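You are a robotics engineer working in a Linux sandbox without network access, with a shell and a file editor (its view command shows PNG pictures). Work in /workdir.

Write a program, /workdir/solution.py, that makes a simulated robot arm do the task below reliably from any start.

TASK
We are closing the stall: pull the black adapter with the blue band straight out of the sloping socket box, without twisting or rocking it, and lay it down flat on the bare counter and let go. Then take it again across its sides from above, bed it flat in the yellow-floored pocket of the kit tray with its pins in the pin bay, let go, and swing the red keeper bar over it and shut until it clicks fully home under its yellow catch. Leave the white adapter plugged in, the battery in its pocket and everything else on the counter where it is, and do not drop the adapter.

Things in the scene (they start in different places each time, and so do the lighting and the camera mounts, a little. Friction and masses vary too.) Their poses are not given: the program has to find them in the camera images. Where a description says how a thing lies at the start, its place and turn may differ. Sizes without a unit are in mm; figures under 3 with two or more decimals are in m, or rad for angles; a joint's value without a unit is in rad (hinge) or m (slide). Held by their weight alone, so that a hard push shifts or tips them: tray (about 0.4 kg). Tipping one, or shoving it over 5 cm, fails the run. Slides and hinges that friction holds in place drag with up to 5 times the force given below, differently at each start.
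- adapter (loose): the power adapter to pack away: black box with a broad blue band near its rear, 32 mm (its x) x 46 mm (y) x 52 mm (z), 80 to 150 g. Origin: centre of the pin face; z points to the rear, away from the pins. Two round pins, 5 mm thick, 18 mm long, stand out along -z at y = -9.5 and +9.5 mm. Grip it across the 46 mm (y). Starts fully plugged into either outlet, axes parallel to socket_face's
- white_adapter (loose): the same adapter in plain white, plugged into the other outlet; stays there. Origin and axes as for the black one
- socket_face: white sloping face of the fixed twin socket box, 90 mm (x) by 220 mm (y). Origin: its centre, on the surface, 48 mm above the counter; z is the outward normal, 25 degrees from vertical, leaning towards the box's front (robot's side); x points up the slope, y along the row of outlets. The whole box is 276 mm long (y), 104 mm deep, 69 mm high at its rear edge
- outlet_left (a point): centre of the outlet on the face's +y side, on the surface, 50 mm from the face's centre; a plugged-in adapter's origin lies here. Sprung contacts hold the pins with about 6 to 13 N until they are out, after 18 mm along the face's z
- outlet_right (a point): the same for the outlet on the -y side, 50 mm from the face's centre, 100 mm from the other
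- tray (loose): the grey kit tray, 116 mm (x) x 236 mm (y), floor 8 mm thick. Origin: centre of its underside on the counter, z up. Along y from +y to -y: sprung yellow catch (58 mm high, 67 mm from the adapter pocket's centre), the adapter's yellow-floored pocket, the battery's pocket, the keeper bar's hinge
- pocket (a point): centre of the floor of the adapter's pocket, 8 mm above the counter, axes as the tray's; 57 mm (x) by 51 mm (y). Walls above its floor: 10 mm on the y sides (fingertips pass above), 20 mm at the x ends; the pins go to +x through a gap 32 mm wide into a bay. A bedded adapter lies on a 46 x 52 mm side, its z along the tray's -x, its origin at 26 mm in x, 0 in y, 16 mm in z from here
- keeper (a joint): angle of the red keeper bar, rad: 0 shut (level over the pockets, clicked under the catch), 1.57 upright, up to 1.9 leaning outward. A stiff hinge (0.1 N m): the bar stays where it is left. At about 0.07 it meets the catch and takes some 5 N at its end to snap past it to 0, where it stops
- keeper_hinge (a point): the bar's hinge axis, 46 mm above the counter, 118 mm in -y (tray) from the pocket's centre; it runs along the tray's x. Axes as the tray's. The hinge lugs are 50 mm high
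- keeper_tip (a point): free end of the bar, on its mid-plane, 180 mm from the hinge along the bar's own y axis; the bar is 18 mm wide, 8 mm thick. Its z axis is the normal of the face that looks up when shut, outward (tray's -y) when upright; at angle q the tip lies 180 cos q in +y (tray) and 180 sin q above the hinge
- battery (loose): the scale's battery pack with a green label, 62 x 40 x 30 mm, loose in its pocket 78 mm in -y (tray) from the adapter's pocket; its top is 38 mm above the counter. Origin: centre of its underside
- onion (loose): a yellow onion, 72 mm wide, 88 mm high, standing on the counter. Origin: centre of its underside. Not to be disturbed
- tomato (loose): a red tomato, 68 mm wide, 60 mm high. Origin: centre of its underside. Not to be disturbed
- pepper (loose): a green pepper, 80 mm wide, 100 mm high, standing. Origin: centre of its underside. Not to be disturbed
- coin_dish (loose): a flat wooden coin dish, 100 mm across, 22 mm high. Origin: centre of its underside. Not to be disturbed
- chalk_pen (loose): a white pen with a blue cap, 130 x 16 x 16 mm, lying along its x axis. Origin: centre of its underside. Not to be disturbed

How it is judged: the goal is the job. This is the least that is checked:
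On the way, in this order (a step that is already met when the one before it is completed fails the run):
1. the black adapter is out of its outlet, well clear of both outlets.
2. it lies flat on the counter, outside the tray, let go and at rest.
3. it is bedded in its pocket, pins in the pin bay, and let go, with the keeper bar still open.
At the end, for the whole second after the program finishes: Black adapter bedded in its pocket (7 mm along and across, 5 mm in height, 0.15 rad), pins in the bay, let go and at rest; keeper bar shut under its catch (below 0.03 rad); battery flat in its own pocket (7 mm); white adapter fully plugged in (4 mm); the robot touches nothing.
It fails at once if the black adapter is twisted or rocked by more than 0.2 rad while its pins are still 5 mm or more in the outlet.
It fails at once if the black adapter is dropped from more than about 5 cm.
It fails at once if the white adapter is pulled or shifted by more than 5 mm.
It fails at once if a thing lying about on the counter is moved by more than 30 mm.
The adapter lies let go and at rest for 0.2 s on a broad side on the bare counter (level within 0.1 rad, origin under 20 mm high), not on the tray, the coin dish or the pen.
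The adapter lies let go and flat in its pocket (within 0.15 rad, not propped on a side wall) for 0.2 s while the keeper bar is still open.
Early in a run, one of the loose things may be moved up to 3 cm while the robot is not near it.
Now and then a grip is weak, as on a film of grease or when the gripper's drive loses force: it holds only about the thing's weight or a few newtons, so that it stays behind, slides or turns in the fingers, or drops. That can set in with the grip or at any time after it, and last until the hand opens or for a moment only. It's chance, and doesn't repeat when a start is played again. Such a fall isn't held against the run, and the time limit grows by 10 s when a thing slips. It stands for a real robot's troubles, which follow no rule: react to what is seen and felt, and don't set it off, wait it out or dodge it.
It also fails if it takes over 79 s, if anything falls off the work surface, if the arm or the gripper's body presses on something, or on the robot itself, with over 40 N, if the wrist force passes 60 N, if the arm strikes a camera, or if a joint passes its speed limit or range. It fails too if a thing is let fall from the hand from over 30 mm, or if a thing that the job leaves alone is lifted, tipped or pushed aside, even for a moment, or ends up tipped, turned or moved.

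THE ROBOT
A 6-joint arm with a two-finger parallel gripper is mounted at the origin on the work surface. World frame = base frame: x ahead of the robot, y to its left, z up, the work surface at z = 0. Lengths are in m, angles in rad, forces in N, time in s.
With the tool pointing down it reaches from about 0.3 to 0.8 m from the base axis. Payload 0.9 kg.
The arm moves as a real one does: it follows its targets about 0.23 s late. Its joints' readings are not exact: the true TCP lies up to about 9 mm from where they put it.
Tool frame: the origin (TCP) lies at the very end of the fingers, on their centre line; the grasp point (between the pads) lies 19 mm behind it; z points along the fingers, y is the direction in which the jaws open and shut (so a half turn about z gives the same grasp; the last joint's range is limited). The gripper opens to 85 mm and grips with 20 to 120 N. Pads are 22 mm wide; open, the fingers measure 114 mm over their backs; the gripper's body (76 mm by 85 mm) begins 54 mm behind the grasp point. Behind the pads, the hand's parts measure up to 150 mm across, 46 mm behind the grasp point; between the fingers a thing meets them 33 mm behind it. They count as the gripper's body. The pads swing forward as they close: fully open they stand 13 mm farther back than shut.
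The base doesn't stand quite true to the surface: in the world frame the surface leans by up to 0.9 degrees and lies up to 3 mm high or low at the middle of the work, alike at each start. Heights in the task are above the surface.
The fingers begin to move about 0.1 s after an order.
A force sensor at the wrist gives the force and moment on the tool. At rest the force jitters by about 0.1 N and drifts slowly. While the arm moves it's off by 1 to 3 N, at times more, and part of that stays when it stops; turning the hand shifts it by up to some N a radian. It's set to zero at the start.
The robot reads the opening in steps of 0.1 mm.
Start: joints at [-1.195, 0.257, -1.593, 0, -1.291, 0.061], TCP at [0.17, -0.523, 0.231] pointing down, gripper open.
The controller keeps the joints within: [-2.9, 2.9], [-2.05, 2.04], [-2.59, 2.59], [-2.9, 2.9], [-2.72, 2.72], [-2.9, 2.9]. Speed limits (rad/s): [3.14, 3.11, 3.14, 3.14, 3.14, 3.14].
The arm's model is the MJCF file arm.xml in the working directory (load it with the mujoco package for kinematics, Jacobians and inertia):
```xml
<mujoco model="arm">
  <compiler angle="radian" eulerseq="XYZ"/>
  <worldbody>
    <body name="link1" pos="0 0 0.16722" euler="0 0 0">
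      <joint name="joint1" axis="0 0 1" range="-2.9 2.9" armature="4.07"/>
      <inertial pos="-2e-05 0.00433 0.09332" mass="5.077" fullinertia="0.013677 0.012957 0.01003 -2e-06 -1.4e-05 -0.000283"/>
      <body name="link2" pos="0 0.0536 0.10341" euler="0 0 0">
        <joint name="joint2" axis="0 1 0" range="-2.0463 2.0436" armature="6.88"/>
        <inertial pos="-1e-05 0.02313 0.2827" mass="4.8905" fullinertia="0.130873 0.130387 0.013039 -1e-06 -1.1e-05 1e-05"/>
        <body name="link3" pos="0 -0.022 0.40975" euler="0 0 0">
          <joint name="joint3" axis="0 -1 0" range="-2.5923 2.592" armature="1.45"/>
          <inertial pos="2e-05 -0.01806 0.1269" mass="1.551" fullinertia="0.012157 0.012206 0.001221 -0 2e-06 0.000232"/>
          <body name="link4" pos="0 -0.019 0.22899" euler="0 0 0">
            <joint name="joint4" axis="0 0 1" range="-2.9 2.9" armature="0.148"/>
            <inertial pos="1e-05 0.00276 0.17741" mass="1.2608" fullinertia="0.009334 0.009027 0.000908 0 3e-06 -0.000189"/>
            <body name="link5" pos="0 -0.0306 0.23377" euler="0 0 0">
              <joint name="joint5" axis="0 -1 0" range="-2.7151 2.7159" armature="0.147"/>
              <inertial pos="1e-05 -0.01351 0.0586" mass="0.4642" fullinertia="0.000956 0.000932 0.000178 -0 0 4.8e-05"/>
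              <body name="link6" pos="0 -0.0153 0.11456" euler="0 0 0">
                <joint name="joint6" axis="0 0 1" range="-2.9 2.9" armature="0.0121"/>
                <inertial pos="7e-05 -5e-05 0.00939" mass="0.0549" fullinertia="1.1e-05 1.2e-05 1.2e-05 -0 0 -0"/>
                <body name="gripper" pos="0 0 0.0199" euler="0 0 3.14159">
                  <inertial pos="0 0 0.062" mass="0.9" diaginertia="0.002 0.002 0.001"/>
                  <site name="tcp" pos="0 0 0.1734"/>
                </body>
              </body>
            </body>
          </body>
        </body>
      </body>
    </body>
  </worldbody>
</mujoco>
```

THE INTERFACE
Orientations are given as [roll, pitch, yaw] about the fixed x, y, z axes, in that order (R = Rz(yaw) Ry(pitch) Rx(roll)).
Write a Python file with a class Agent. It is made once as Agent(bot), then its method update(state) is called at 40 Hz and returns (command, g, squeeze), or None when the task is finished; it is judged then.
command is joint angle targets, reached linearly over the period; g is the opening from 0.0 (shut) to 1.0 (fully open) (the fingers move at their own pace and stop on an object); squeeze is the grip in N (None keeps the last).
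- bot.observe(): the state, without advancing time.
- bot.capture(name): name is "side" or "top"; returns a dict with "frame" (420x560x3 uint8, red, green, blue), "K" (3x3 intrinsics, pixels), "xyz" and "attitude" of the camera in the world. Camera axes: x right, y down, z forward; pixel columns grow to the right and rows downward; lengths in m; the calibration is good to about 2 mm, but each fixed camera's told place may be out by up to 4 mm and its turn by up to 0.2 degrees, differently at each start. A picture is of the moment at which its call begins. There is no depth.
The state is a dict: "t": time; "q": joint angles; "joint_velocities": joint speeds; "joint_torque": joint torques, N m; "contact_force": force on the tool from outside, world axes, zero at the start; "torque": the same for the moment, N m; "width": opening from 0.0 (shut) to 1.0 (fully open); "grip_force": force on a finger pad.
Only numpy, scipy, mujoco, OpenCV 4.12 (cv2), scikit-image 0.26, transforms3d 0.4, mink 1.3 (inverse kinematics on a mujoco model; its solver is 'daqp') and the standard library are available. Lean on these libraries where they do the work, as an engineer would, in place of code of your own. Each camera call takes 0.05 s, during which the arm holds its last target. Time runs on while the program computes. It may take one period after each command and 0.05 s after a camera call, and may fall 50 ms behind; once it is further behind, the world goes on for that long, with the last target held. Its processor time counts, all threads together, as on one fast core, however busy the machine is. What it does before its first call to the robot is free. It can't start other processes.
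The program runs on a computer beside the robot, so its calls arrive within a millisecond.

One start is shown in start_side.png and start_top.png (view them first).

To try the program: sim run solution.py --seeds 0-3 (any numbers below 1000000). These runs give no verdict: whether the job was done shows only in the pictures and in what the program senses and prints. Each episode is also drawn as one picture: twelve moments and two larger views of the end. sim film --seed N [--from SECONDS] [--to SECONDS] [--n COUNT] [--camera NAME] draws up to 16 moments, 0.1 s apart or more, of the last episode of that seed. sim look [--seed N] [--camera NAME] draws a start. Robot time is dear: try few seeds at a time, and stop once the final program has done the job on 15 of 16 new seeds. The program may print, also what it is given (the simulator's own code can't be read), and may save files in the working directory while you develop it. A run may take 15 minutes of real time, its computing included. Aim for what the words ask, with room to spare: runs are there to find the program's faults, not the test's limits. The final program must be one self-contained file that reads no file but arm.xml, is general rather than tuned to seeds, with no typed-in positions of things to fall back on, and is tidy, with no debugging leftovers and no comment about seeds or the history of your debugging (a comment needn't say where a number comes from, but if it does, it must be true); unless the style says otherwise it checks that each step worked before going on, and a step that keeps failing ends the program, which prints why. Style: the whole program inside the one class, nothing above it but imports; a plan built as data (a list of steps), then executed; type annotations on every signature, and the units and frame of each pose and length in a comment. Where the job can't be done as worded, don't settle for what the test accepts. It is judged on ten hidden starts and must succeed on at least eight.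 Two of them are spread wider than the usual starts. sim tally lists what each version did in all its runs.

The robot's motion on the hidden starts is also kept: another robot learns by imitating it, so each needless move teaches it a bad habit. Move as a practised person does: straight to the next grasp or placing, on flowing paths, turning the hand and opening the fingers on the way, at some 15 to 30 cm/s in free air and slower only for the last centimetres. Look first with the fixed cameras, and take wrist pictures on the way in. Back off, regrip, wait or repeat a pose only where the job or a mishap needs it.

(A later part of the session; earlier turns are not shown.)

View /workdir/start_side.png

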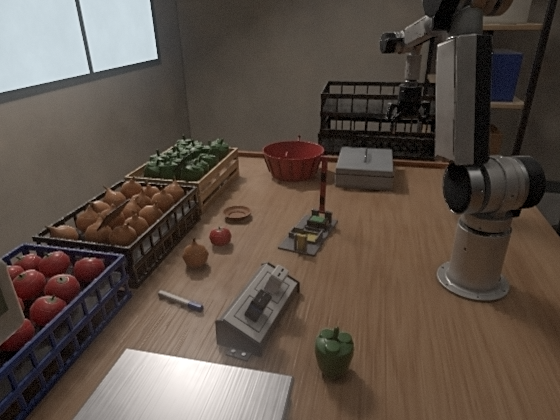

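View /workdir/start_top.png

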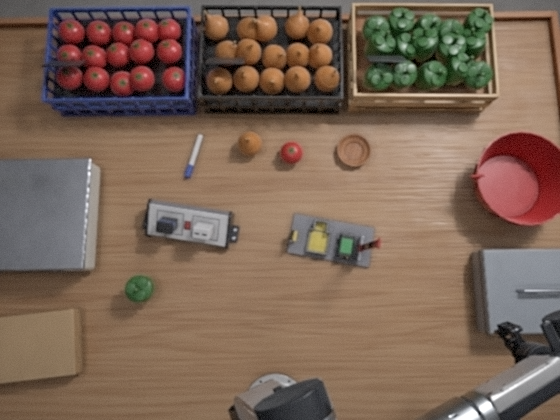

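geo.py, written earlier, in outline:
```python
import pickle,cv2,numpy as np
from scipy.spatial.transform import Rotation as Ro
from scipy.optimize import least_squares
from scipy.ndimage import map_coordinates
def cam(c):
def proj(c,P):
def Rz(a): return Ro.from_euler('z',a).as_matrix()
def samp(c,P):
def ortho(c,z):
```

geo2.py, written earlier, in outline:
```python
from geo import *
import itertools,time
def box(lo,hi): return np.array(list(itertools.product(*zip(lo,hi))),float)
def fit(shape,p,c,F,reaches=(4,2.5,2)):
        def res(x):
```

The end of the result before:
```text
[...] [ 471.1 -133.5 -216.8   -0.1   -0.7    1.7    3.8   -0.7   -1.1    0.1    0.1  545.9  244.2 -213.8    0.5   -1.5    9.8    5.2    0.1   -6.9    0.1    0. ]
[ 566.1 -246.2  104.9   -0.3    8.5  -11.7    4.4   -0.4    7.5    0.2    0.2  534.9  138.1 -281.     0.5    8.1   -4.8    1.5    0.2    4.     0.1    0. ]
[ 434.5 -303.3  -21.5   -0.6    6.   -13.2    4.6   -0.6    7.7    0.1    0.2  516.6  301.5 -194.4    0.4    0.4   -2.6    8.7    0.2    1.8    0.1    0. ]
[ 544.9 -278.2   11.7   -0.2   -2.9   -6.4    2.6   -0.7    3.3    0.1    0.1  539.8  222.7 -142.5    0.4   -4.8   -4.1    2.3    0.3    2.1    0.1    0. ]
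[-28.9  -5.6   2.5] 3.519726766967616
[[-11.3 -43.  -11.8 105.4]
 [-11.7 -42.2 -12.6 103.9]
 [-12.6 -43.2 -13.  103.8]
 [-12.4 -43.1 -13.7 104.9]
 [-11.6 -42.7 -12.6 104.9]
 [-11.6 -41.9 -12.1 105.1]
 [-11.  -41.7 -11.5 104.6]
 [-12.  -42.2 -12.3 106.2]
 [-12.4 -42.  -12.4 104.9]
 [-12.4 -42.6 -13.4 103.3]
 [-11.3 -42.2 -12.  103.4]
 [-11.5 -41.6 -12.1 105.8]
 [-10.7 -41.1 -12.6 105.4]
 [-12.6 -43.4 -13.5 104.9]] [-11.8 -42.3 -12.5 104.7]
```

```bash
cd /workdir; cat > k.py <<'E'
import mujoco,mink,numpy as np,time
np.set_printoptions(suppress=True,precision=3)
m=mujoco.MjModel.from_xml_path('arm.xml');c=mink.Configuration(m);c.update(np.array([-1.195, 0.257, -1.593, 0, -1.291, 0.061]))
T=c.get_transform_frame_to_world('tcp','site');print(T.as_matrix(),c.data.xpos)
t=mink.FrameTask('tcp','site',1.,.3,lm_damping=1e-3);t.set_target(T);L=[mink.ConfigurationLimit(m)]
t0=time.time()
for i in range(100): c.integrate_inplace(mink.solve_ik(c,[t],1.,'daqp',1e-6,limits=L),1.)
print((time.time()-t0)*10,'ms')
E
python k.py; python - <<'E'
import sys;sys.path.insert(0,'/workdir')
import os;os.chdir('/workdir')
from geo import *
a=cv2.resize(cam(D[2]['side'])['im'][20:160,360:480],None,fx=7,fy=7,interpolation=cv2.INTER_CUBIC)
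cv2.imwrite('m.png',(255*(a.clip(0,255)/255)**.6)[...,::-1])
E
```

View /workdir/m.png

```text
[[ 0.31  -0.951  0.     0.171]
 [-0.951 -0.31  -0.001 -0.523]
 [ 0.001 -0.    -1.     0.232]
 [ 0.     0.     0.     1.   ]] [[ 0.     0.     0.   ]
 [ 0.     0.     0.167]
 [ 0.05   0.02   0.271]
 [ 0.068 -0.085  0.667]
 [ 0.131 -0.297  0.604]
 [ 0.185 -0.517  0.539]
 [ 0.171 -0.523  0.425]
 [ 0.171 -0.523  0.405]]
0.06484508514404297 ms
[ WARN:0@0.415] global loadsave.cpp:1063 imwrite_ Unsupported depth image for selected encoder is fallbacked to CV_8U.
```

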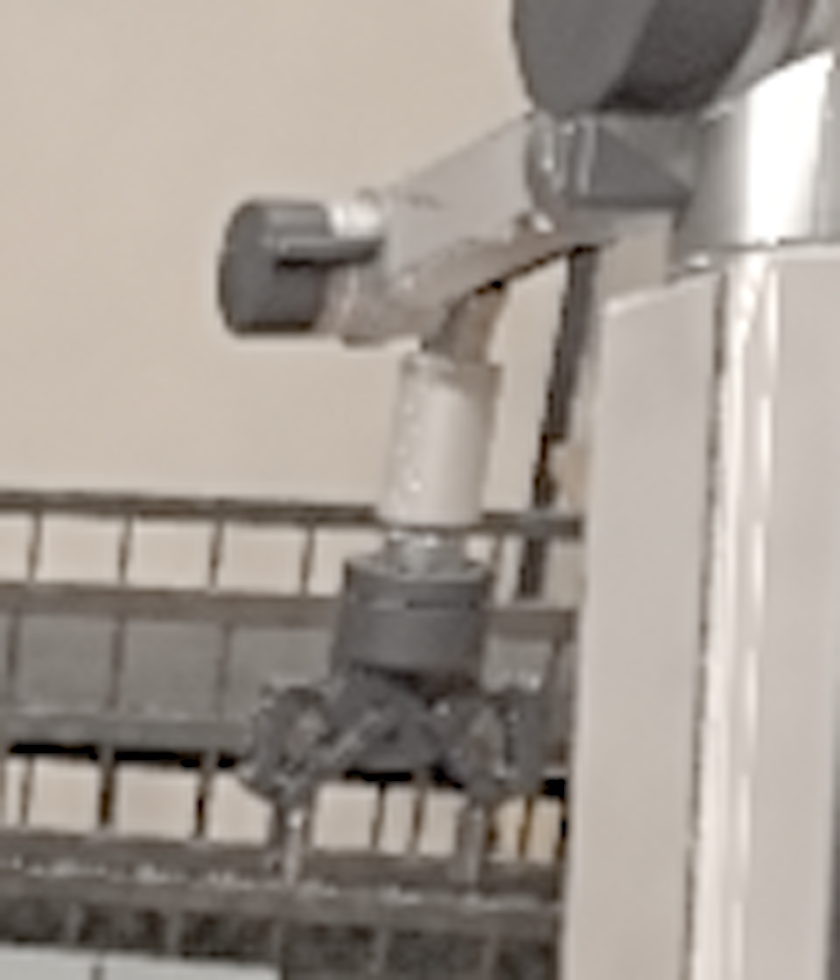

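```bash
cd /workdir; mkdir -p logs; cat > exp1.py <<'E'
import sys; sys.path.insert(0,'/workdir')
from geo2 import *
import mujoco,mink,os
class Agent:
    def __init__(s,bot):
        s.bot=bot; s.m=mujoco.MjModel.from_xml_path('arm.xml'); s.c=mink.Configuration(s.m); s.c2=mink.Configuration(s.m)
        s.task=mink.FrameTask('tcp','site',1.,.3,lm_damping=1e-3); s.L=[mink.ConfigurationLimit(s.m)]
        s.st=bot.observe(); s.c.update(s.st['q']); s.pose=s.fk(s.st['q']); s.g=1.; s.sq=20.; s.log=[]; s.pics=[]; s.tag=''; s.gen=s.run()
    def fk(s,q):
        s.c2.update(q); T=s.c2.get_transform_frame_to_world('tcp','site').as_matrix(); R=T[:3,:3]
        yaw=np.arctan2(R[0,1],-R[1,1]); z=Rz(-yaw)@R[:,2]
        return np.r_[T[:3,3]-.019*R[:,2],yaw,np.arctan2(z[0],-z[2])]
    def ik(s,p):
        R=Ro.from_euler('xyz',[np.pi,-p[4],p[3]]).as_matrix()
        s.task.set_target(mink.SE3.from_rotation_and_translation(mink.SO3.from_matrix(R),p[:3]+.019*R[:,2]))
        for i in range(4): s.c.integrate_inplace(mink.solve_ik(s.c,[s.task],1.,'daqp',1e-6,limits=s.L),1.)
        return s.c.q
    def update(s,st):
        s.st=st
        try: next(s.gen)
        except StopIteration:
            pickle.dump((s.log,s.pics),open(f'logs/e{os.getpid()}.pkl','wb')); print(os.getpid()); return None
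        s.log.append(dict(st,tag=s.tag,cmd=s.pose.copy(),act=s.fk(st['q']),g=s.g))
        return s.ik(s.pose),s.g,s.sq
    def move(s,wps,guard=None):
        P=[s.pose];T=[0]
        for p,v in wps:
            d=p-P[-1]; T.append(T[-1]+max(np.linalg.norm(d[:3])/v,abs(d[3:]).max()/1.2,1e-3));P.append(p)
        t=np.arange(-.35,T[-1]+.38,.025);k=np.hanning(17)[1:-1];k/=k.sum()
        for p in np.array([np.convolve(np.interp(t,T,c),k,'valid') for c in np.array(P).T]).T:
            s.pose=p; yield
            if guard and guard(): return
    def wait(s,t):
        for i in range(int(t*40)): yield
    def pic(s):
        d={n:[s.bot.capture(n)] for n in('top','side')}; d['act']=s.fk(s.st['q']); d['q']=s.st['q']; d['tag']=s.tag; s.pics.append(d); return d
    def run(s):
        d=s.pic(); c=cam(d['top']); sd=cam(d['side'])
        b=rect(ortho(c,.048).min(2)>140,(82,220)); sh=lambda p:FACE@Rz(p[2]).T+[p[0],p[1],0]
        a,_=fit(sh,[*b[1:4],0],c,c['im'].min(2)); yaw=a[2]; Rf=Rz(yaw)@Ry; O=np.r_[a[:2],.048]
        br=[samp(c,(O+Rf@[0,y,.04])[None,None]).mean() for y in(.05,-.05)]; O=O+Rf@[0,(.05,-.05)[np.argmin(br)],0]
        tilt=np.radians(-40); G=np.r_[O+Rf@[.009,0,.03],yaw,tilt]; dz=np.r_[Rz(yaw)@[np.sin(tilt),0,-np.cos(tilt)],0,0]
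        mid=(s.pose+G)/2; mid[2]=.28
        s.tag='go'; yield from s.move([(mid,.3),(G-.07*dz,.3),(G,.1)]); yield from s.wait(.4); s.pic()
        s.tag='close'; f0=s.st['contact_force'].copy(); ey=np.r_[Rz(yaw)[:,1],0,0]
        for i in range(100):
            s.g=max(s.g-.01,0.4); f=(s.st['contact_force']-f0)@ey[:3]
            s.pose=s.pose+ey*np.clip(f*.002,-.01,.01)*.025*(abs(f)>.7); yield
        s.g=0;s.sq=80;s.tag='sq'; yield from s.wait(.5)
        n=np.r_[Rf[:,2],0,0]; s.tag='pull'; p=s.pose
        yield from s.move([(p+.025*n,.04),(p+.1*n,.2)])
        S=np.array([.45,.04,.025,0,np.radians(25)]); up=np.array([0,0,1,0,0]);s.tag='carry'
        yield from s.move([(S+.12*up,.25),(S+.02*up,.15)]); yield from s.wait(.4);s.pic(); f0=s.st['contact_force'].copy(); s.tag='down'
        yield from s.move([(S-.02*up,.015)],lambda:s.st['contact_force'][2]-f0[2]>4)
        s.tag='hold'; s.pose=s.pose.copy(); s.pose[2]=s.fk(s.st['q'])[2]; yield from s.wait(.7); s.pic()
        s.tag='open'; s.g=.85; yield from s.wait(.6); s.tag='back'; p=s.pose
        yield from s.move([(p+[-.02,0,.04,0,0],.15),(p+[-.11,0,.06,0,-.3],.2)]); yield from s.wait(.4); s.pic()
E
sim run exp1.py --seeds 0,2,4 2>&1 || sim run exp1.py --seeds 2-4
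```

```text
seed 0: ran (17.05 s)
  peaks (forces smoothed over 0.04 s; joint_speed as a share of its limit): {'wrist_N': 17.06, 'joint_speed': 0.43}
  printed:
    5851
seed 2: ran (17.07 s)
  peaks (forces smoothed over 0.04 s; joint_speed as a share of its limit): {'wrist_N': 17.43, 'joint_speed': 0.42}
  printed:
    5853
seed 4: ran (17.12 s)
  peaks (forces smoothed over 0.04 s; joint_speed as a share of its limit): {'wrist_N': 18.82, 'joint_speed': 0.48}
  printed:
    5856
seed 0 drawn, picture: /workdir/pics/film_17_0.png
seed 2 drawn, picture: /workdir/pics/film_17_2.png
seed 4 drawn, picture: /workdir/pics/film_17_4.png
3 run
```

```bash
cd /workdir; python -c "import matplotlib" ; cat > pl.py <<'E'
import pickle,sys,numpy as np
np.set_printoptions(suppress=True,linewidth=220,precision=1)
L,P=pickle.load(open(sys.argv[1],'rb'))[:2]
tags=sys.argv[2].split(','); k=int(sys.argv[3])
for r in L[::k]:
    if r['tag'] in tags or tags==['all']: print(f"{r['t']:.2f} {r['tag']:6s}",r['cmd'][:3]*1000,(r['act']-r['cmd'])[:3]*1000,'F',r['contact_force'],'M',r['torque']*100,f"g{r['g']*85:.0f} w{r['width']*85:.1f} gf{r['grip_force']:.0f}")
E
python pl.py logs/e5851.pkl all 4; python pl.py logs/e5851.pkl down,hold 1 | tail -45
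```

View /workdir/pics/film_17_0.png

```text
0.00 go     [ 170.2 -522.7  249.7] [0. 0. 0.] F [0. 0. 0.] M [-0. -0.  0.] g85 w85.0 gf0
0.20 go     [ 170.7 -521.2  249.9] [-0.5 -1.5 -0.1] F [-0.2 -0.  -0.2] M [-0.3 -0.4  0.3] g85 w85.0 gf0
0.30 go     [ 174.3 -510.3  250.7] [ -4.1 -12.4  -0.9] F [-0.1 -0.1 -0.1] M [-0.7 -0.2  0.2] g85 w85.0 gf0
0.40 go     [ 182.1 -487.   252.5] [-11.3 -33.5  -2.4] F [-0.9 -0.9  0.5] M [-7.4  2.2 -0.5] g85 w85.0 gf0
0.50 go     [ 191.5 -458.8  254.7] [-17.6 -50.8  -4.3] F [-0.6 -0.7  0.3] M [-6.7  2.7  0.5] g85 w85.0 gf0
0.60 go     [ 200.9 -430.4  256.9] [-20.6 -60.9  -4.8] F [-1.8 -0.8  0.1] M [-6.2  3.1 -0.1] g85 w85.0 gf0
0.70 go     [ 210.4 -402.1  259.1] [-21.3 -66.1  -4.6] F [-1.8 -0.3  0.2] M [-4.4  1.6  0.3] g85 w85.0 gf0
0.80 go     [ 219.8 -373.7  261.3] [-21.6 -68.8  -4.4] F [-1.6  0.3 -0.7] M [-4.6  0.7  0.5] g85 w85.0 gf0
0.90 go     [ 229.3 -345.3  263.5] [-21.6 -70.2  -4.4] F [-1.9 -0.8  0.1] M [-4.8  0.3 -0.2] g85 w85.0 gf0
1.00 go     [ 238.7 -316.9  265.7] [-21.5 -70.8  -4.4] F [-1.2  0.4 -0.4] M [-6.3  2.   1.2] g85 w85.0 gf0
1.10 go     [ 248.2 -288.5  267.9] [-21.4 -71.1  -4.5] F [-1.4  0.1  0.3] M [-7.3  0.3  1. ] g85 w85.0 gf0
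1.20 go     [ 257.6 -260.1  270.1] [-21.3 -71.3  -4.5] F [-0.5  1.4  0.3] M [-8.5 -0.9  1.1] g85 w85.0 gf0
1.30 go     [ 267.1 -231.7  272.3] [-21.2 -71.4  -4.6] F [-3.7 -0.1  0.7] M [-8.6 -0.5  2.7] g85 w85.0 gf0
1.40 go     [ 276.5 -203.3  274.5] [-21.2 -71.5  -4.7] F [-2.2  2.1  0.6] M [-8.7 -0.8  2.1] g85 w85.0 gf0
1.50 go     [ 286.  -175.   276.6] [-21.1 -71.5  -4.8] F [-2.   1.5  1.3] M [-8.8 -0.8  3.3] g85 w85.0 gf0
1.60 go     [ 295.6 -146.8  277.6] [-21.3 -71.4  -3.6] F [-2.5  1.3  1.9] M [-11.5  -2.8   3.8] g85 w85.0 gf0
1.70 go     [ 306.2 -119.8  273.8] [-22.4 -70.3   2. ] F [-3.   0.   1.6] M [-12.5  -2.5   4.2] g85 w85.0 gf0
1.80 go     [317.7 -93.7 265.2] [-24.  -68.6  11.3] F [-4.   0.4  1.3] M [-14.5  -5.    4. ] g85 w85.0 gf0
1.90 go     [329.5 -68.  255.2] [-25.4 -67.3  19.9] F [-2.7 -0.7  2.4] M [-13.7  -3.6   4.2] g85 w85.0 gf0
2.00 go     [341.3 -42.3 245.2] [-27.  -66.3  23.7] F [-3.3 -0.5  2.5] M [-13.   -5.6   5.4] g85 w85.0 gf0
2.10 go     [353.1 -16.6 235.1] [-30.  -65.4  24.9] F [-4.4 -0.3  3.2] M [-13.8  -4.    6.6] g85 w85.0 gf0
2.20 go     [364.8   9.1 225.1] [-30.5 -65.5  26.1] F [-5.5 -0.9  2.5] M [-13.2  -6.4   6.5] g85 w85.0 gf0
2.30 go     [376.6  34.8 215.1] [-30.7 -65.7  27. ] F [-4.   0.8  3.5] M [-14.5  -8.5   7.2] g85 w85.0 gf0
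2.40 go     [388.4  60.5 205.1] [-30.8 -65.9  27.5] F [-4.  -0.9  1.5] M [-14.8 -10.    7.3] g85 w85.0 gf0
2.50 go     [400.2  86.2 195. ] [-30.8 -66.1  28. ] F [-4.9 -1.   2.2] M [-14.6 -11.6   6.8] g85 w85.0 gf0
2.60 go     [412.  111.9 185. ] [-30.8 -66.3  28.5] F [-5.  -2.3  2.6] M [-16.2 -12.2   8. ] g85 w85.0 gf0
2.70 go     [423.7 137.6 175. ] [-30.5 -66.4  28.7] F [-4.7 -0.   1.7] M [-15.9 -12.7   8.1] g85 w85.0 gf0
2.80 go     [435.5 163.3 165. ] [-29.5 -66.4  28.6] F [-3.4 -1.4  1.3] M [-16.2 -15.3   9.3] g85 w85.0 gf0
2.90 go     [447.3 189.  155. ] [-29.5 -66.4  29. ] F [-4.1 -2.4  3.8] M [-14.8 -14.8   9. ] g85 w85.0 gf0
3.00 go     [458.9 214.5 144.9] [-29.2 -66.2  29.3] F [-5.8 -3.8  4.1] M [-13.7 -16.5   9.6] g85 w85.0 gf0
3.10 go     [467.4 235.8 135.4] [-25.7 -61.7  29.1] F [-3.7 -0.1  4.2] M [-12.5 -17.1   9.7] g85 w85.0 gf0
3.20 go     [467.9 246.5 126.8] [-15.4 -47.7  27.5] F [-5.3 -2.2  3.4] M [-10.4 -19.8   8.7] g85 w85.0 gf0
3.30 go     [462.6 249.6 119. ] [ -3.  -30.   24.8] F [-4.4 -1.8  3. ] M [ -9.3 -22.    7.1] g85 w85.0 gf0
3.40 go     [456.5 251.5 111.4] [  4.9 -17.8  22.6] F [-5.5 -1.9  4.1] M [ -8.7 -21.4   8.3] g85 w85.0 gf0
3.50 go     [450.3 253.3 103.7] [  8.8 -11.5  22.3] F [-4.6 -1.2  3.1] M [ -9.  -19.    9.3] g85 w85.0 gf0
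3.60 go     [444.2 255.2  96.1] [14.  -7.5 22.4] F [-5.3 -1.9  2.9] M [-11.9 -21.4  10.2] g85 w85.0 gf0
3.70 go     [438.1 257.   88.5] [15.6 -5.9 21.6] F [-5.  -2.4  4.1] M [-10.3 -21.1   9.9] g85 w85.0 gf0
3.80 go     [433.1 258.5  82.2] [14.5 -4.9 19.2] F [-4.8 -2.4  4.3] M [-11.5 -19.6  11.3] g85 w85.0 gf0
3.90 go     [430.8 259.2  79.4] [10.9 -3.5 14.1] F [-5.  -2.4  2.8] M [-11.9 -19.2  11.1] g85 w85.0 gf0
4.00 go     [430.5 259.3  79. ] [ 6.3 -2.   8.3] F [-6.1 -1.3  3.5] M [ -9.8 -19.8  10.8] g85 w85.0 gf0
4.10 go     [430.5 259.3  79. ] [ 3.2 -1.   4.3] F [-5.1 -2.3  3.6] M [-11.9 -20.3  10.4] g85 w85.0 gf0
4.20 go     [430.5 259.3  79. ] [ 1.7 -0.5  2.2] F [-5.  -2.   4.1] M [-11.6 -19.9  11.1] g85 w85.0 gf0
4.30 go     [430.5 259.3  79. ] [ 0.9 -0.3  1.2] F [-4.8 -2.1  3.7] M [-12.1 -21.5  10.5] g85 w85.0 gf0
4.40 go     [430.5 259.3  79. ] [ 0.5 -0.2  0.6] F [-5.6 -2.   3.5] M [-12.4 -20.3  11. ] g85 w85.0 gf0
4.60 close  [430.5 259.3  79. ] [ 0.2 -0.1  0.2] F [-5.  -2.   3.7] M [-11.7 -19.6  10.7] g82 w85.0 gf0
4.70 close  [430.5 259.3  79. ] [ 0.1 -0.   0.1] F [-5.4 -1.9  3.8] M [-11.2 -20.1  11.3] g79 w83.5 gf0
4.80 close  [430.5 259.3  79. ] [ 0.1 -0.   0. ] F [-5.3 -2.   3.6] M [-11.1 -19.2  12.4] g76 w80.0 gf0
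4.90 close  [430.5 259.3  79. ] [ 0. -0.  0.] F [-5.3 -2.   3.6] M [-11.9 -20.2  11.7] g72 w76.7 gf0
5.00 close  [430.5 259.3  79. ] [ 0. -0.  0.] F [-5.4 -2.   3.7] M [-12.9 -20.   11.6] g69 w73.3 gf0
5.10 close  [430.5 259.3  79. ] [ 0. -0.  0.] F [-5.4 -2.1  3.6] M [-11.6 -19.8  11.2] g65 w69.9 gf0
5.20 close  [430.5 259.3  79. ] [ 0. -0.  0.] F [-5.5 -2.1  3.5] M [-11.7 -19.6  11.9] g62 w66.4 gf0
5.30 close  [430.5 259.3  79. ] [ 0. -0.  0.] F [-5.3 -2.   3.6] M [-12.2 -19.5  11.5] g59 w63.1 gf0
5.40 close  [430.5 259.3  79. ] [ 0. -0.  0.] F [-5.5 -2.   3.6] M [-11.8 -19.9  11.9] g55 w59.7 gf0
5.50 close  [430.5 259.3  79. ] [ 0. -0.  0.] F [-5.5 -2.2  3.6] M [-12.  -20.3  11.6] g52 w56.3 gf0
5.60 close  [430.5 259.3  79. ] [ 0. -0.  0.] F [-5.5 -2.4  3.6] M [-11.7 -20.   11.8] g48 w52.8 gf0
5.70 close  [430.5 259.3  79. ] [ 0. -0.  0.] F [-5.5 -2.1  3.7] M [-12.3 -20.3  12.7] g45 w49.5 gf0
5.80 close  [430.5 259.4  79. ] [0.  0.3 0. ] F [-3.6 -0.3  5.2] M [ 15.4 -28.6 -12. ] g42 w46.1 gf1
5.90 close  [430.5 259.4  79. ] [0.1 0.4 0.1] F [-3.1 -3.1 11.4] M [-6.  33.9 16.4] g38 w45.5 gf20
6.00 close  [430.5 259.4  79. ] [0.1 0.4 0.1] F [-2.9 -3.1 11.3] M [-7.4 32.3 16.6] g35 w45.5 gf20
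6.10 close  [430.5 259.4  79. ] [0.1 0.4 0.1] F [-3.1 -3.  11.3] M [-6.4 32.4 15.9] g34 w45.5 gf20
6.20 close  [430.5 259.4  79. ] [0.1 0.4 0.1] F [-3.1 -3.1 11.3] M [-6.9 32.4 16.9] g34 w45.5 gf20
6.30 close  [430.5 259.4  79. ] [0.1 0.4 0.1] F [-3.1 -3.1 11.2] M [-6.7 32.8 16.8] g34 w45.5 gf20
6.40 close  [430.5 259.4  79. ] [0.1 0.5 0.1] F [-3.1 -3.2 11.2] M [-6.4 31.8 16.2] g34 w45.5 gf20
6.50 close  [430.5 259.4  79. ] [0.1 0.5 0.1] F [-3.  -3.  11.2] M [-7.1 32.4 16.4] g34 w45.5 gf20
6.60 close  [430.5 259.4  79. ] [0.1 0.5 0.1] F [-3.  -3.2 11.3] M [-7.2 32.4 16.9] g34 w45.5 gf20
6.70 close  [430.5 259.4  79. ] [0.1 0.5 0.1] F [-3.1 -3.1 11.2] M [-6.8 31.8 16.5] g34 w45.5 gf20
6.80 close  [430.5 259.4  79. ] [0.1 0.5 0.1] F [-3.1 -3.  11.4] M [-6.6 32.3 16.9] g34 w45.5 gf20
6.90 close  [430.5 259.3  79. ] [0.1 0.5 0.1] F [-3.2 -3.2 11.4] M [-6.9 31.4 16.6] g34 w45.5 gf20
7.00 close  [430.5 259.3  79. ] [0.1 0.5 0.1] F [-3.1 -2.9 11.2] M [-6.7 32.7 16.7] g34 w45.5 gf20
7.10 sq     [430.5 259.3  79. ] [0.1 0.5 0.2] F [-0.4 -3.2 18.1] M [10.6 62.  12.3] g0 w44.3 gf84
7.20 sq     [430.5 259.3  79. ] [0.1 0.5 0.2] F [-0.1 -3.2 18.9] M [14.2 69.8 11.3] g0 w44.3 gf84
7.30 sq     [430.5 259.3  79. ] [0.1 0.5 0.2] F [-0.1 -3.2 18.9] M [14.4 68.6 11.9] g0 w44.3 gf84
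7.40 sq     [430.5 259.3  79. ] [0.1 0.5 0.2] F [-0.1 -3.4 19. ] M [14.9 69.2 11.2] g0 w44.3 gf84
7.50 sq     [430.5 259.3  79. ] [0.1 0.5 0.2] F [-0.1 -3.5 18.9] M [14.8 68.3 12.1] g0 w44.3 gf84
7.60 pull   [430.5 259.3  79. ] [0.1 0.5 0.2] F [-0.2 -3.3 19. ] M [14.8 69.  11. ] g0 w44.3 gf84
7.70 pull   [430.2 259.4  79.7] [ 0.4  0.4 -0.4] F [-0.2 -3.3 19. ] M [14.6 68.6 11.9] g0 w44.3 gf84
7.80 pull   [429.2 259.7  81.9] [ 1.4  0.1 -2.7] F [ 0.  -3.2 18.9] M [14.  68.9 11.5] g0 w44.3 gf84
7.90 pull   [427.6 260.2  85.3] [ 2.9 -0.4 -6.1] F [ 0.  -2.9 18.3] M [16.1 59.2  8.7] g0 w44.3 gf84
8.00 pull   [426.  260.7  89. ] [ 4.5 -0.8 -9.5] F [ 2.4 -4.1  3.6] M [ -51.4 -150.7   11. ] g0 w44.3 gf83
8.10 pull   [424.4 261.2  92.6] [  5.4  -1.2 -11.8] F [ 2.4 -3.7  3.6] M [ -49.4 -147.6    9.7] g0 w44.3 gf83
8.20 pull   [422.8 261.6  96.2] [  6.   -1.3 -13. ] F [ 0.5 -3.5  2.5] M [ -45.5 -137.7   10.7] g0 w44.3 gf83
8.30 pull   [420.5 262.3 101.4] [  6.7  -1.7 -14.8] F [ 0.9 -3.7  2.4] M [ -42.6 -135.8    8.3] g0 w44.3 gf83
8.40 pull   [415.6 263.8 112.3] [  9.4  -2.8 -21.8] F [-4.5 -2.7  2. ] M [-21.7 -46.9  12.8] g0 w44.3 gf82
8.50 pull   [408.2 266.  128.9] [ 11.9  -4.1 -31.7] F [-5.  -1.7  1.8] M [-17.1 -38.8  10.6] g0 w44.3 gf82
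8.60 pull   [400.2 268.5 146.8] [ 15.6  -4.9 -38.5] F [-4.5 -3.   1.4] M [-19.  -38.8  11.2] g0 w44.3 gf82
8.70 pull   [393.5 270.5 161.7] [ 16.7  -4.8 -38.3] F [-5.2 -2.9  2.9] M [-15.8 -34.6  10.8] g0 w44.3 gf82
8.80 pull   [390.4 271.4 168.7] [ 13.5  -3.5 -29.4] F [-4.5 -1.6  2.1] M [-15.  -33.5   9.9] g0 w44.3 gf82
8.90 pull   [390.  271.5 169.6] [  8.3  -1.7 -16.9] F [-5.3 -2.9  2.7] M [-16.6 -30.7  11.4] g0 w44.3 gf82
9.00 carry  [390.1 271.4 169.6] [ 4.5 -0.5 -8.4] F [-5.6 -2.6  3.7] M [-15.4 -29.6  11.6] g0 w44.3 gf82
9.10 carry  [391.2 267.1 169.1] [ 1.1  4.1 -3.9] F [-5.6 -2.   2.6] M [-15.8 -32.5  11.4] g0 w44.3 gf82
9.20 carry  [395.  252.2 167.6] [-4.3 18.5 -0.4] F [-4.9 -1.7  2.4] M [-10.  -34.8   5.9] g0 w44.3 gf82
9.30 carry  [400.9 229.4 165.1] [-9.6 35.4  1.7] F [-5.4 -1.8  1.6] M [-12.  -33.7   7.6] g0 w44.3 gf82
9.40 carry  [407.2 205.3 162.6] [-13.4  48.    2.8] F [-6.9 -1.8  3.4] M [-11.4 -28.1   8.3] g0 w44.3 gf82
9.50 carry  [413.4 181.2 160. ] [-16.   55.7   3.6] F [-6.7 -1.3  2.1] M [ -9.3 -22.7   7.6] g0 w44.3 gf82
9.60 carry  [419.6 157.2 157.5] [-17.2  59.5   4. ] F [-4.1 -3.2  3.4] M [-10.4 -14.2   8.7] g0 w44.3 gf82
9.70 carry  [425.9 133.1 154.9] [-17.5  61.    4.1] F [-6.  -1.4  0.3] M [-8.9 -5.4  7.5] g0 w44.3 gf82
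9.80 carry  [432.1 109.  152.3] [-17.3  61.4   4.1] F [-6.6 -1.9  0.6] M [-8.2  2.9  6.5] g0 w44.3 gf82
9.90 carry  [438.4  85.  149.8] [-16.7  61.3   4.1] F [-8.2 -1.3 -1.6] M [-7.5 14.1  6.4] g0 w44.3 gf82
10.00 carry  [444.3  61.8 146.7] [-15.7  60.    4.5] F [-6.9 -0.6 -2.4] M [-8.4 25.7  5.3] g0 w44.3 gf82
10.10 carry  [448.5  45.7 140.1] [-12.9  51.9   8.5] F [-5.6 -2.9 -2.1] M [-9.  34.5  3.6] g0 w44.3 gf82
10.20 carry  [449.9  40.3 127.8] [-8.2 35.4 17.4] F [-7.5 -2.3 -3.6] M [-15.6  45.7   1.4] g0 w44.3 gf82
10.30 carry  [450.  40. 113.] [-4.3 19.5 26.3] F [-6.5 -4.4 -2.2] M [-15.6  49.6  -0.7] g0 w44.3 gf82
10.40 carry  [450.  40.  98.] [-2.2 10.  32.3] F [-7.2 -2.9 -2.9] M [-13.3  55.5  -0.2] g0 w44.3 gf82
10.50 carry  [450.  40.  83.] [-0.3  5.4 37.2] F [-6.3 -3.9 -2.2] M [-12.6  57.2  -0.6] g0 w44.3 gf82
10.60 carry  [450.  40.  68.] [ 0.4  3.1 39. ] F [-5.9 -4.  -3.4] M [-12.4  58.6   0.1] g0 w44.3 gf82
10.70 carry  [450.   40.   54.5] [ 0.8  1.9 38.3] F [-5.3 -4.  -2.1] M [-9.3 58.6  0.9] g0 w44.3 gf82
10.80 carry  [450.   40.   46.8] [ 1.   1.1 31.8] F [-7.4 -4.6 -3.6] M [-10.9  59.2   0.2] g0 w44.3 gf82
10.90 carry  [450.  40.  45.] [ 0.7  0.7 20.8] F [-5.5 -3.9 -4.5] M [-10.3  60.9   0.1] g0 w44.3 gf82
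11.00 carry  [450.  40.  45.] [ 0.1  0.7 11.8] F [-6.2 -3.4 -4.8] M [-11.   62.4  -0. ] g0 w44.3 gf82
11.10 carry  [450.  40.  45.] [0.2 0.9 6.8] F [-6.6 -4.  -4.3] M [-11.6  61.4   0.4] g0 w44.3 gf82
11.20 carry  [450.  40.  45.] [0.3 0.8 4. ] F [-6.9 -2.8 -4.3] M [-11.   60.1   0.5] g0 w44.3 gf82
11.30 carry  [450.  40.  45.] [0.3 0.5 2.3] F [-7.  -3.5 -3.7] M [-10.4  61.    1.3] g0 w44.3 gf82
11.50 down   [450.  40.  45.] [0.2 0.1 0.7] F [-6.6 -3.2 -4.3] M [-10.9  60.4   0.5] g0 w44.3 gf82
11.60 down   [450.   40.   44.8] [0.1 0.  0.6] F [-6.6 -3.1 -3.7] M [-10.3  59.8   0.7] g0 w44.3 gf82
11.70 down   [450.   40.   44.1] [0.1 0.  1.1] F [-6.5 -3.2 -3.8] M [-10.4  58.8  -0.1] g0 w44.3 gf82
11.80 down   [450.   40.   42.7] [0.1 0.  2.1] F [-6.2 -3.1 -3.6] M [-10.2  58.3   0.7] g0 w44.3 gf82
11.90 down   [450.   40.   41.2] [0.1 0.  2.9] F [-5.8 -3.4 -3.9] M [-10.5  57.4   0.7] g0 w44.3 gf82
12.00 down   [450.   40.   39.7] [0.1 0.  3.3] F [-6.2 -3.6 -4. ] M [-10.9  59.   -0.2] g0 w44.3 gf82
12.10 down   [450.   40.   38.2] [ 0.  -0.   3.5] F [-6.4 -3.4 -3.9] M [-10.7  58.7   0.4] g0 w44.3 gf82
12.20 down   [450.   40.   36.7] [ 0.  -0.   3.6] F [-6.3 -3.4 -3.5] M [-10.   59.6   0.7] g0 w44.3 gf82
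12.30 down   [450.   40.   35.2] [ 0.  -0.1  3.7] F [-6.9 -2.8 -3.9] M [-9.9 59.8  0.6] g0 w44.3 gf82
12.40 down   [450.   40.   33.7] [ 0.  -0.1  3.7] F [-7.1 -3.  -3.9] M [-10.5  60.1   0.8] g0 w44.3 gf82
12.50 down   [450.   40.   32.2] [ 0.  -0.1  3.7] F [-6.  -2.9 -3.6] M [-10.2  57.9   0.5] g0 w44.3 gf82
12.60 down   [450.   40.   30.7] [ 0.  -0.1  3.7] F [-6.  -2.8 -3.4] M [-10.   58.1   0.7] g0 w44.3 gf82
12.70 hold   [450.   40.   33.1] [ 0.2 -0.   0. ] F [-8.1 -4.1  4.5] M [-7.1 47.5 -0.4] g0 w44.3 gf83
12.80 hold   [450.   40.   33.1] [ 1.3  0.3 -0.1] F [-8.9 -2.7 10.2] M [16.4 39.5  5.8] g0 w44.3 gf84
12.90 hold   [450.   40.   33.1] [ 1.3  0.4 -0.1] F [-8.4 -1.9  9.9] M [31.6 31.2  8.4] g0 w44.3 gf84
13.00 hold   [450.   40.   33.1] [ 1.3  0.4 -0.1] F [-4.8 -3.3 11.8] M [ 16. -43.  -4.] g0 w44.3 gf84
13.10 hold   [450.   40.   33.1] [ 1.2  0.4 -0.1] F [-2.8 -4.6 13.4] M [ -7.8 -90.2 -14.6] g0 w44.3 gf84
13.20 hold   [450.   40.   33.1] [ 1.2  0.4 -0.1] F [-2.8 -4.8 14. ] M [ -9.5 -92.1 -14.8] g0 w44.3 gf84
13.30 hold   [450.   40.   33.1] [ 1.2  0.4 -0.1] F [-2.7 -5.4 13.6] M [-16.5 -94.  -17.1] g0 w44.3 gf84
13.40 open   [450.   40.   33.1] [ 1.2  0.4 -0.1] F [-2.8 -5.4 13.9] M [-19.8 -94.9 -17.3] g72 w44.3 gf84
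13.60 open   [450.   40.   33.1] [ 1.2  0.4 -0.1] F [-2.9 -5.6 14. ] M [-21.8 -96.2 -18.4] g72 w44.3 gf84
13.70 open   [450.   40.   33.1] [ 0.5  0.2 -0.5] F [-6.1 -3.5 -2.5] M [-11.5  48.5   0.2] g72 w57.5 gf0
13.80 open   [450.   40.   33.1] [ 0.1 -0.2 -0.8] F [-6.6 -3.6 -2.3] M [-11.6  50.4   0. ] g72 w71.3 gf0
13.90 open   [450.   40.   33.1] [-0.2 -0.4 -0.9] F [-6.6 -3.1 -2.3] M [-9.7 50.8  1.3] g72 w72.3 gf0
14.00 open   [450.   40.   33.1] [-0.3 -0.5 -1. ] F [-6.6 -2.8 -2.2] M [-9.6 50.4  1.2] g72 w72.3 gf0
14.10 back   [450.   40.   33.1] [-0.4 -0.6 -1. ] F [-6.8 -2.9 -2.1] M [-10.6  51.    0.7] g72 w72.3 gf0
14.20 back   [449.6  40.   33.8] [-0.1 -0.7 -1.7] F [-6.5 -2.9 -2.5] M [-10.4  50.5   0.8] g72 w72.3 gf0
14.30 back   [447.1  40.   39. ] [ 2.4 -0.8 -6.3] F [-6.5 -3.  -2.6] M [-10.8  51.2   1. ] g72 w72.3 gf0
14.40 back   [441.6  40.   50. ] [  7.2  -0.9 -15.7] F [-5.9 -4.1 -3. ] M [-11.4  50.   -0.5] g72 w72.3 gf0
14.50 back   [434.2  40.   62.8] [ 12.6  -1.  -23.4] F [-6.  -2.5 -2.4] M [-9.2 49.5  0.8] g72 w72.3 gf0
14.60 back   [422.5  40.   72.7] [ 20.3  -1.4 -24.8] F [-6.2 -2.9 -2.8] M [-10.6  49.7  -0.5] g72 w72.3 gf0
14.70 back   [405.1  40.   78.6] [ 31.2  -2.1 -20.6] F [-6.2 -3.2 -3.2] M [-10.7  49.2   0.3] g72 w72.3 gf0
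14.80 back   [385.7  40.   83. ] [ 39.4  -3.2 -16.5] F [-6.3 -3.3 -1.3] M [-10.4  44.8   0.3] g72 w72.3 gf0
14.90 back   [366.3  40.   87.3] [ 42.6  -4.4 -15.3] F [-7.8 -4.  -3.2] M [-10.9  47.4   0.6] g72 w72.3 gf0
15.00 back   [349.7  40.   91. ] [ 42.3  -4.4 -13.7] F [-7.2 -3.9 -2.7] M [-10.6  43.4   1.7] g72 w72.3 gf0
15.10 back   [341.4  40.   92.8] [ 33.3  -3.9 -10.8] F [-7.5 -2.  -0.7] M [-9.3 41.   2.7] g72 w72.3 gf0
15.20 back   [340.   40.   93.1] [19.8 -3.  -7.2] F [-7.  -3.8 -1.4] M [-11.1  38.2   2.6] g72 w72.3 gf0
15.30 back   [340.   40.   93.1] [ 9.6 -2.1 -4.6] F [-7.7 -3.4 -1.4] M [-11.4  36.8   3.7] g72 w72.3 gf0
15.40 back   [340.   40.   93.1] [ 3.9 -1.4 -3. ] F [-7.3 -3.4 -0.7] M [-10.2  35.9   3.3] g72 w72.3 gf0
15.50 back   [340.   40.   93.1] [ 1.6 -0.9 -1.8] F [-7.1 -3.6 -0.6] M [-11.2  34.4   4.6] g72 w72.3 gf0
15.60 back   [340.   40.   93.1] [ 0.6 -0.5 -1.1] F [-6.7 -3.8 -0.9] M [-11.7  32.9   3.4] g72 w72.3 gf0
12.28 down   [450.   40.   35.6] [ 0.  -0.1  3.6] F [-6.9 -2.7 -3.8] M [-9.  60.3  1.8] g0 w44.3 gf82
12.30 down   [450.   40.   35.2] [ 0.  -0.1  3.7] F [-6.9 -2.8 -3.9] M [-9.9 59.8  0.6] g0 w44.3 gf82
12.32 down   [450.   40.   34.9] [ 0.  -0.1  3.7] F [-6.7 -2.6 -3.6] M [-9.2 59.4  0.9] g0 w44.3 gf82
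12.35 down   [450.   40.   34.5] [ 0.  -0.1  3.7] F [-6.4 -2.8 -3.6] M [-9.3 59.6  1.3] g0 w44.3 gf82
12.38 down   [450.   40.   34.1] [ 0.  -0.1  3.7] F [-6.8 -3.  -3.6] M [-10.   59.3   0.9] g0 w44.3 gf82
12.40 down   [450.   40.   33.7] [ 0.  -0.1  3.7] F [-7.1 -3.  -3.9] M [-10.5  60.1   0.8] g0 w44.3 gf82
12.43 down   [450.   40.   33.4] [ 0.  -0.1  3.7] F [-6.7 -2.9 -4. ] M [-10.8  59.3   0. ] g0 w44.3 gf82
12.45 down   [450.  40.  33.] [ 0.  -0.1  3.7] F [-6.9 -3.1 -3.5] M [-10.6  59.5   0.9] g0 w44.3 gf82
12.47 down   [450.   40.   32.6] [ 0.  -0.1  3.7] F [-6.6 -3.  -3.3] M [-11.3  58.2  -0.2] g0 w44.3 gf82
12.50 down   [450.   40.   32.2] [ 0.  -0.1  3.7] F [-6.  -2.9 -3.6] M [-10.2  57.9   0.5] g0 w44.3 gf82
12.53 down   [450.   40.   31.9] [ 0.  -0.1  3.7] F [-6.3 -2.8 -3.8] M [-10.4  58.3   0.7] g0 w44.3 gf82
12.55 down   [450.   40.   31.5] [ 0.  -0.1  3.7] F [-6.3 -2.9 -3.3] M [-9.6 57.5  0.3] g0 w44.3 gf82
12.57 down   [450.   40.   31.1] [ 0.  -0.1  3.7] F [-6.2 -2.7 -3.6] M [-9.9 58.3  0.7] g0 w44.3 gf82
12.60 down   [450.   40.   30.7] [ 0.  -0.1  3.7] F [-6.  -2.8 -3.4] M [-10.   58.1   0.7] g0 w44.3 gf82
12.62 down   [450.   40.   30.4] [ 0.  -0.1  3.7] F [-6.5 -3.1 -3.8] M [-10.4  59.1   0.6] g0 w44.3 gf82
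12.65 down   [450.  40.  30.] [ 0.  -0.1  3.7] F [-6.3 -3.  -3.5] M [-10.4  58.7   0.1] g0 w44.3 gf82
12.68 down   [450.   40.   29.6] [ 0.1 -0.1  3.7] F [-6.5 -3.3 -3.9] M [-10.5  59.5   0.6] g0 w44.3 gf82
12.70 hold   [450.   40.   33.1] [ 0.2 -0.   0. ] F [-8.1 -4.1  4.5] M [-7.1 47.5 -0.4] g0 w44.3 gf83
12.72 hold   [450.   40.   33.1] [ 0.6  0.1 -0.1] F [-8.6 -3.7  8.5] M [ 4.7 38.7  2.1] g0 w44.3 gf84
12.75 hold   [450.   40.   33.1] [ 1.   0.3 -0.1] F [-9.  -3.5 10. ] M [ 7.7 33.9  2.5] g0 w44.3 gf84
12.78 hold   [450.   40.   33.1] [ 1.2  0.3 -0.1] F [-8.6 -3.  10.1] M [11.1 32.9  3.3] g0 w44.3 gf84
12.80 hold   [450.   40.   33.1] [ 1.3  0.3 -0.1] F [-8.9 -2.7 10.2] M [16.4 39.5  5.8] g0 w44.3 gf84
12.82 hold   [450.   40.   33.1] [ 1.3  0.3 -0.1] F [-8.8 -2.8 10.1] M [16.2 39.4  5.4] g0 w44.3 gf84
12.85 hold   [450.   40.   33.1] [ 1.3  0.3 -0.1] F [-8.9 -2.9 10.1] M [16.7 38.3  6. ] g0 w44.3 gf84
12.88 hold   [450.   40.   33.1] [ 1.3  0.3 -0.1] F [-8.9 -2.6 10.1] M [19.8 37.9  6.6] g0 w44.3 gf84
12.90 hold   [450.   40.   33.1] [ 1.3  0.4 -0.1] F [-8.4 -1.9  9.9] M [31.6 31.2  8.4] g0 w44.3 gf84
12.93 hold   [450.   40.   33.1] [ 1.3  0.4 -0. ] F [-7.8 -1.8  9.9] M [38.8 19.2  9.1] g0 w44.3 gf84
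12.95 hold   [450.   40.   33.1] [ 1.3  0.4 -0. ] F [-7.  -2.2 10.6] M [33.  -0.7  5.6] g0 w44.3 gf84
12.97 hold   [450.   40.   33.1] [ 1.3  0.4 -0.1] F [-5.7 -2.8 11.3] M [ 23.6 -23.9   0.5] g0 w44.3 gf84
13.00 hold   [450.   40.   33.1] [ 1.3  0.4 -0.1] F [-4.8 -3.3 11.8] M [ 16. -43.  -4.] g0 w44.3 gf84
13.03 hold   [450.   40.   33.1] [ 1.2  0.4 -0.1] F [-4.1 -3.8 12.3] M [ 10.3 -60.1  -6.9] g0 w44.3 gf84
13.05 hold   [450.   40.   33.1] [ 1.2  0.4 -0.1] F [-3.4 -4.  12.8] M [  5.6 -75.2  -9.9] g0 w44.3 gf84
13.07 hold   [450.   40.   33.1] [ 1.2  0.4 -0.1] F [-2.9 -4.4 13. ] M [ -3.  -83.7 -13. ] g0 w44.3 gf84
13.10 hold   [450.   40.   33.1] [ 1.2  0.4 -0.1] F [-2.8 -4.6 13.4] M [ -7.8 -90.2 -14.6] g0 w44.3 gf84
13.12 hold   [450.   40.   33.1] [ 1.2  0.4 -0.1] F [-2.7 -4.8 14. ] M [ -8.7 -94.1 -15.1] g0 w44.3 gf84
13.15 hold   [450.   40.   33.1] [ 1.2  0.4 -0.1] F [-2.1 -5.  14.1] M [ -11.1 -104.1  -16.4] g0 w44.3 gf84
13.18 hold   [450.   40.   33.1] [ 1.2  0.4 -0.1] F [-2.3 -4.8 14.3] M [  -8.  -104.1  -15. ] g0 w44.3 gf84
13.20 hold   [450.   40.   33.1] [ 1.2  0.4 -0.1] F [-2.8 -4.8 14. ] M [ -9.5 -92.1 -14.8] g0 w44.3 gf84
13.22 hold   [450.   40.   33.1] [ 1.2  0.4 -0.1] F [-3.  -5.2 14. ] M [-13.2 -92.6 -14.9] g0 w44.3 gf84
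13.25 hold   [450.   40.   33.1] [ 1.2  0.4 -0.1] F [-2.7 -5.2 14.1] M [-14.4 -94.8 -16.1] g0 w44.3 gf84
13.28 hold   [450.   40.   33.1] [ 1.2  0.4 -0.1] F [-2.7 -5.2 13.8] M [-15.6 -94.5 -16.5] g0 w44.3 gf84
13.30 hold   [450.   40.   33.1] [ 1.2  0.4 -0.1] F [-2.7 -5.4 13.6] M [-16.5 -94.  -17.1] g0 w44.3 gf84
13.32 hold   [450.   40.   33.1] [ 1.2  0.4 -0.1] F [-2.8 -5.4 13.8] M [-17.6 -94.9 -17.2] g0 w44.3 gf84
13.35 hold   [450.   40.   33.1] [ 1.2  0.4 -0.1] F [-2.7 -5.4 14. ] M [-18.8 -94.9 -17.7] g0 w44.3 gf84
13.38 hold   [450.   40.   33.1] [ 1.2  0.4 -0.1] F [-2.6 -5.4 13.8] M [-19.2 -94.6 -17.6] g0 w44.3 gf84
Traceback (most recent call last):
  File "<string>", line 1, in <module>
    import matplotlib
ModuleNotFoundError: No module named 'matplotlib'
```

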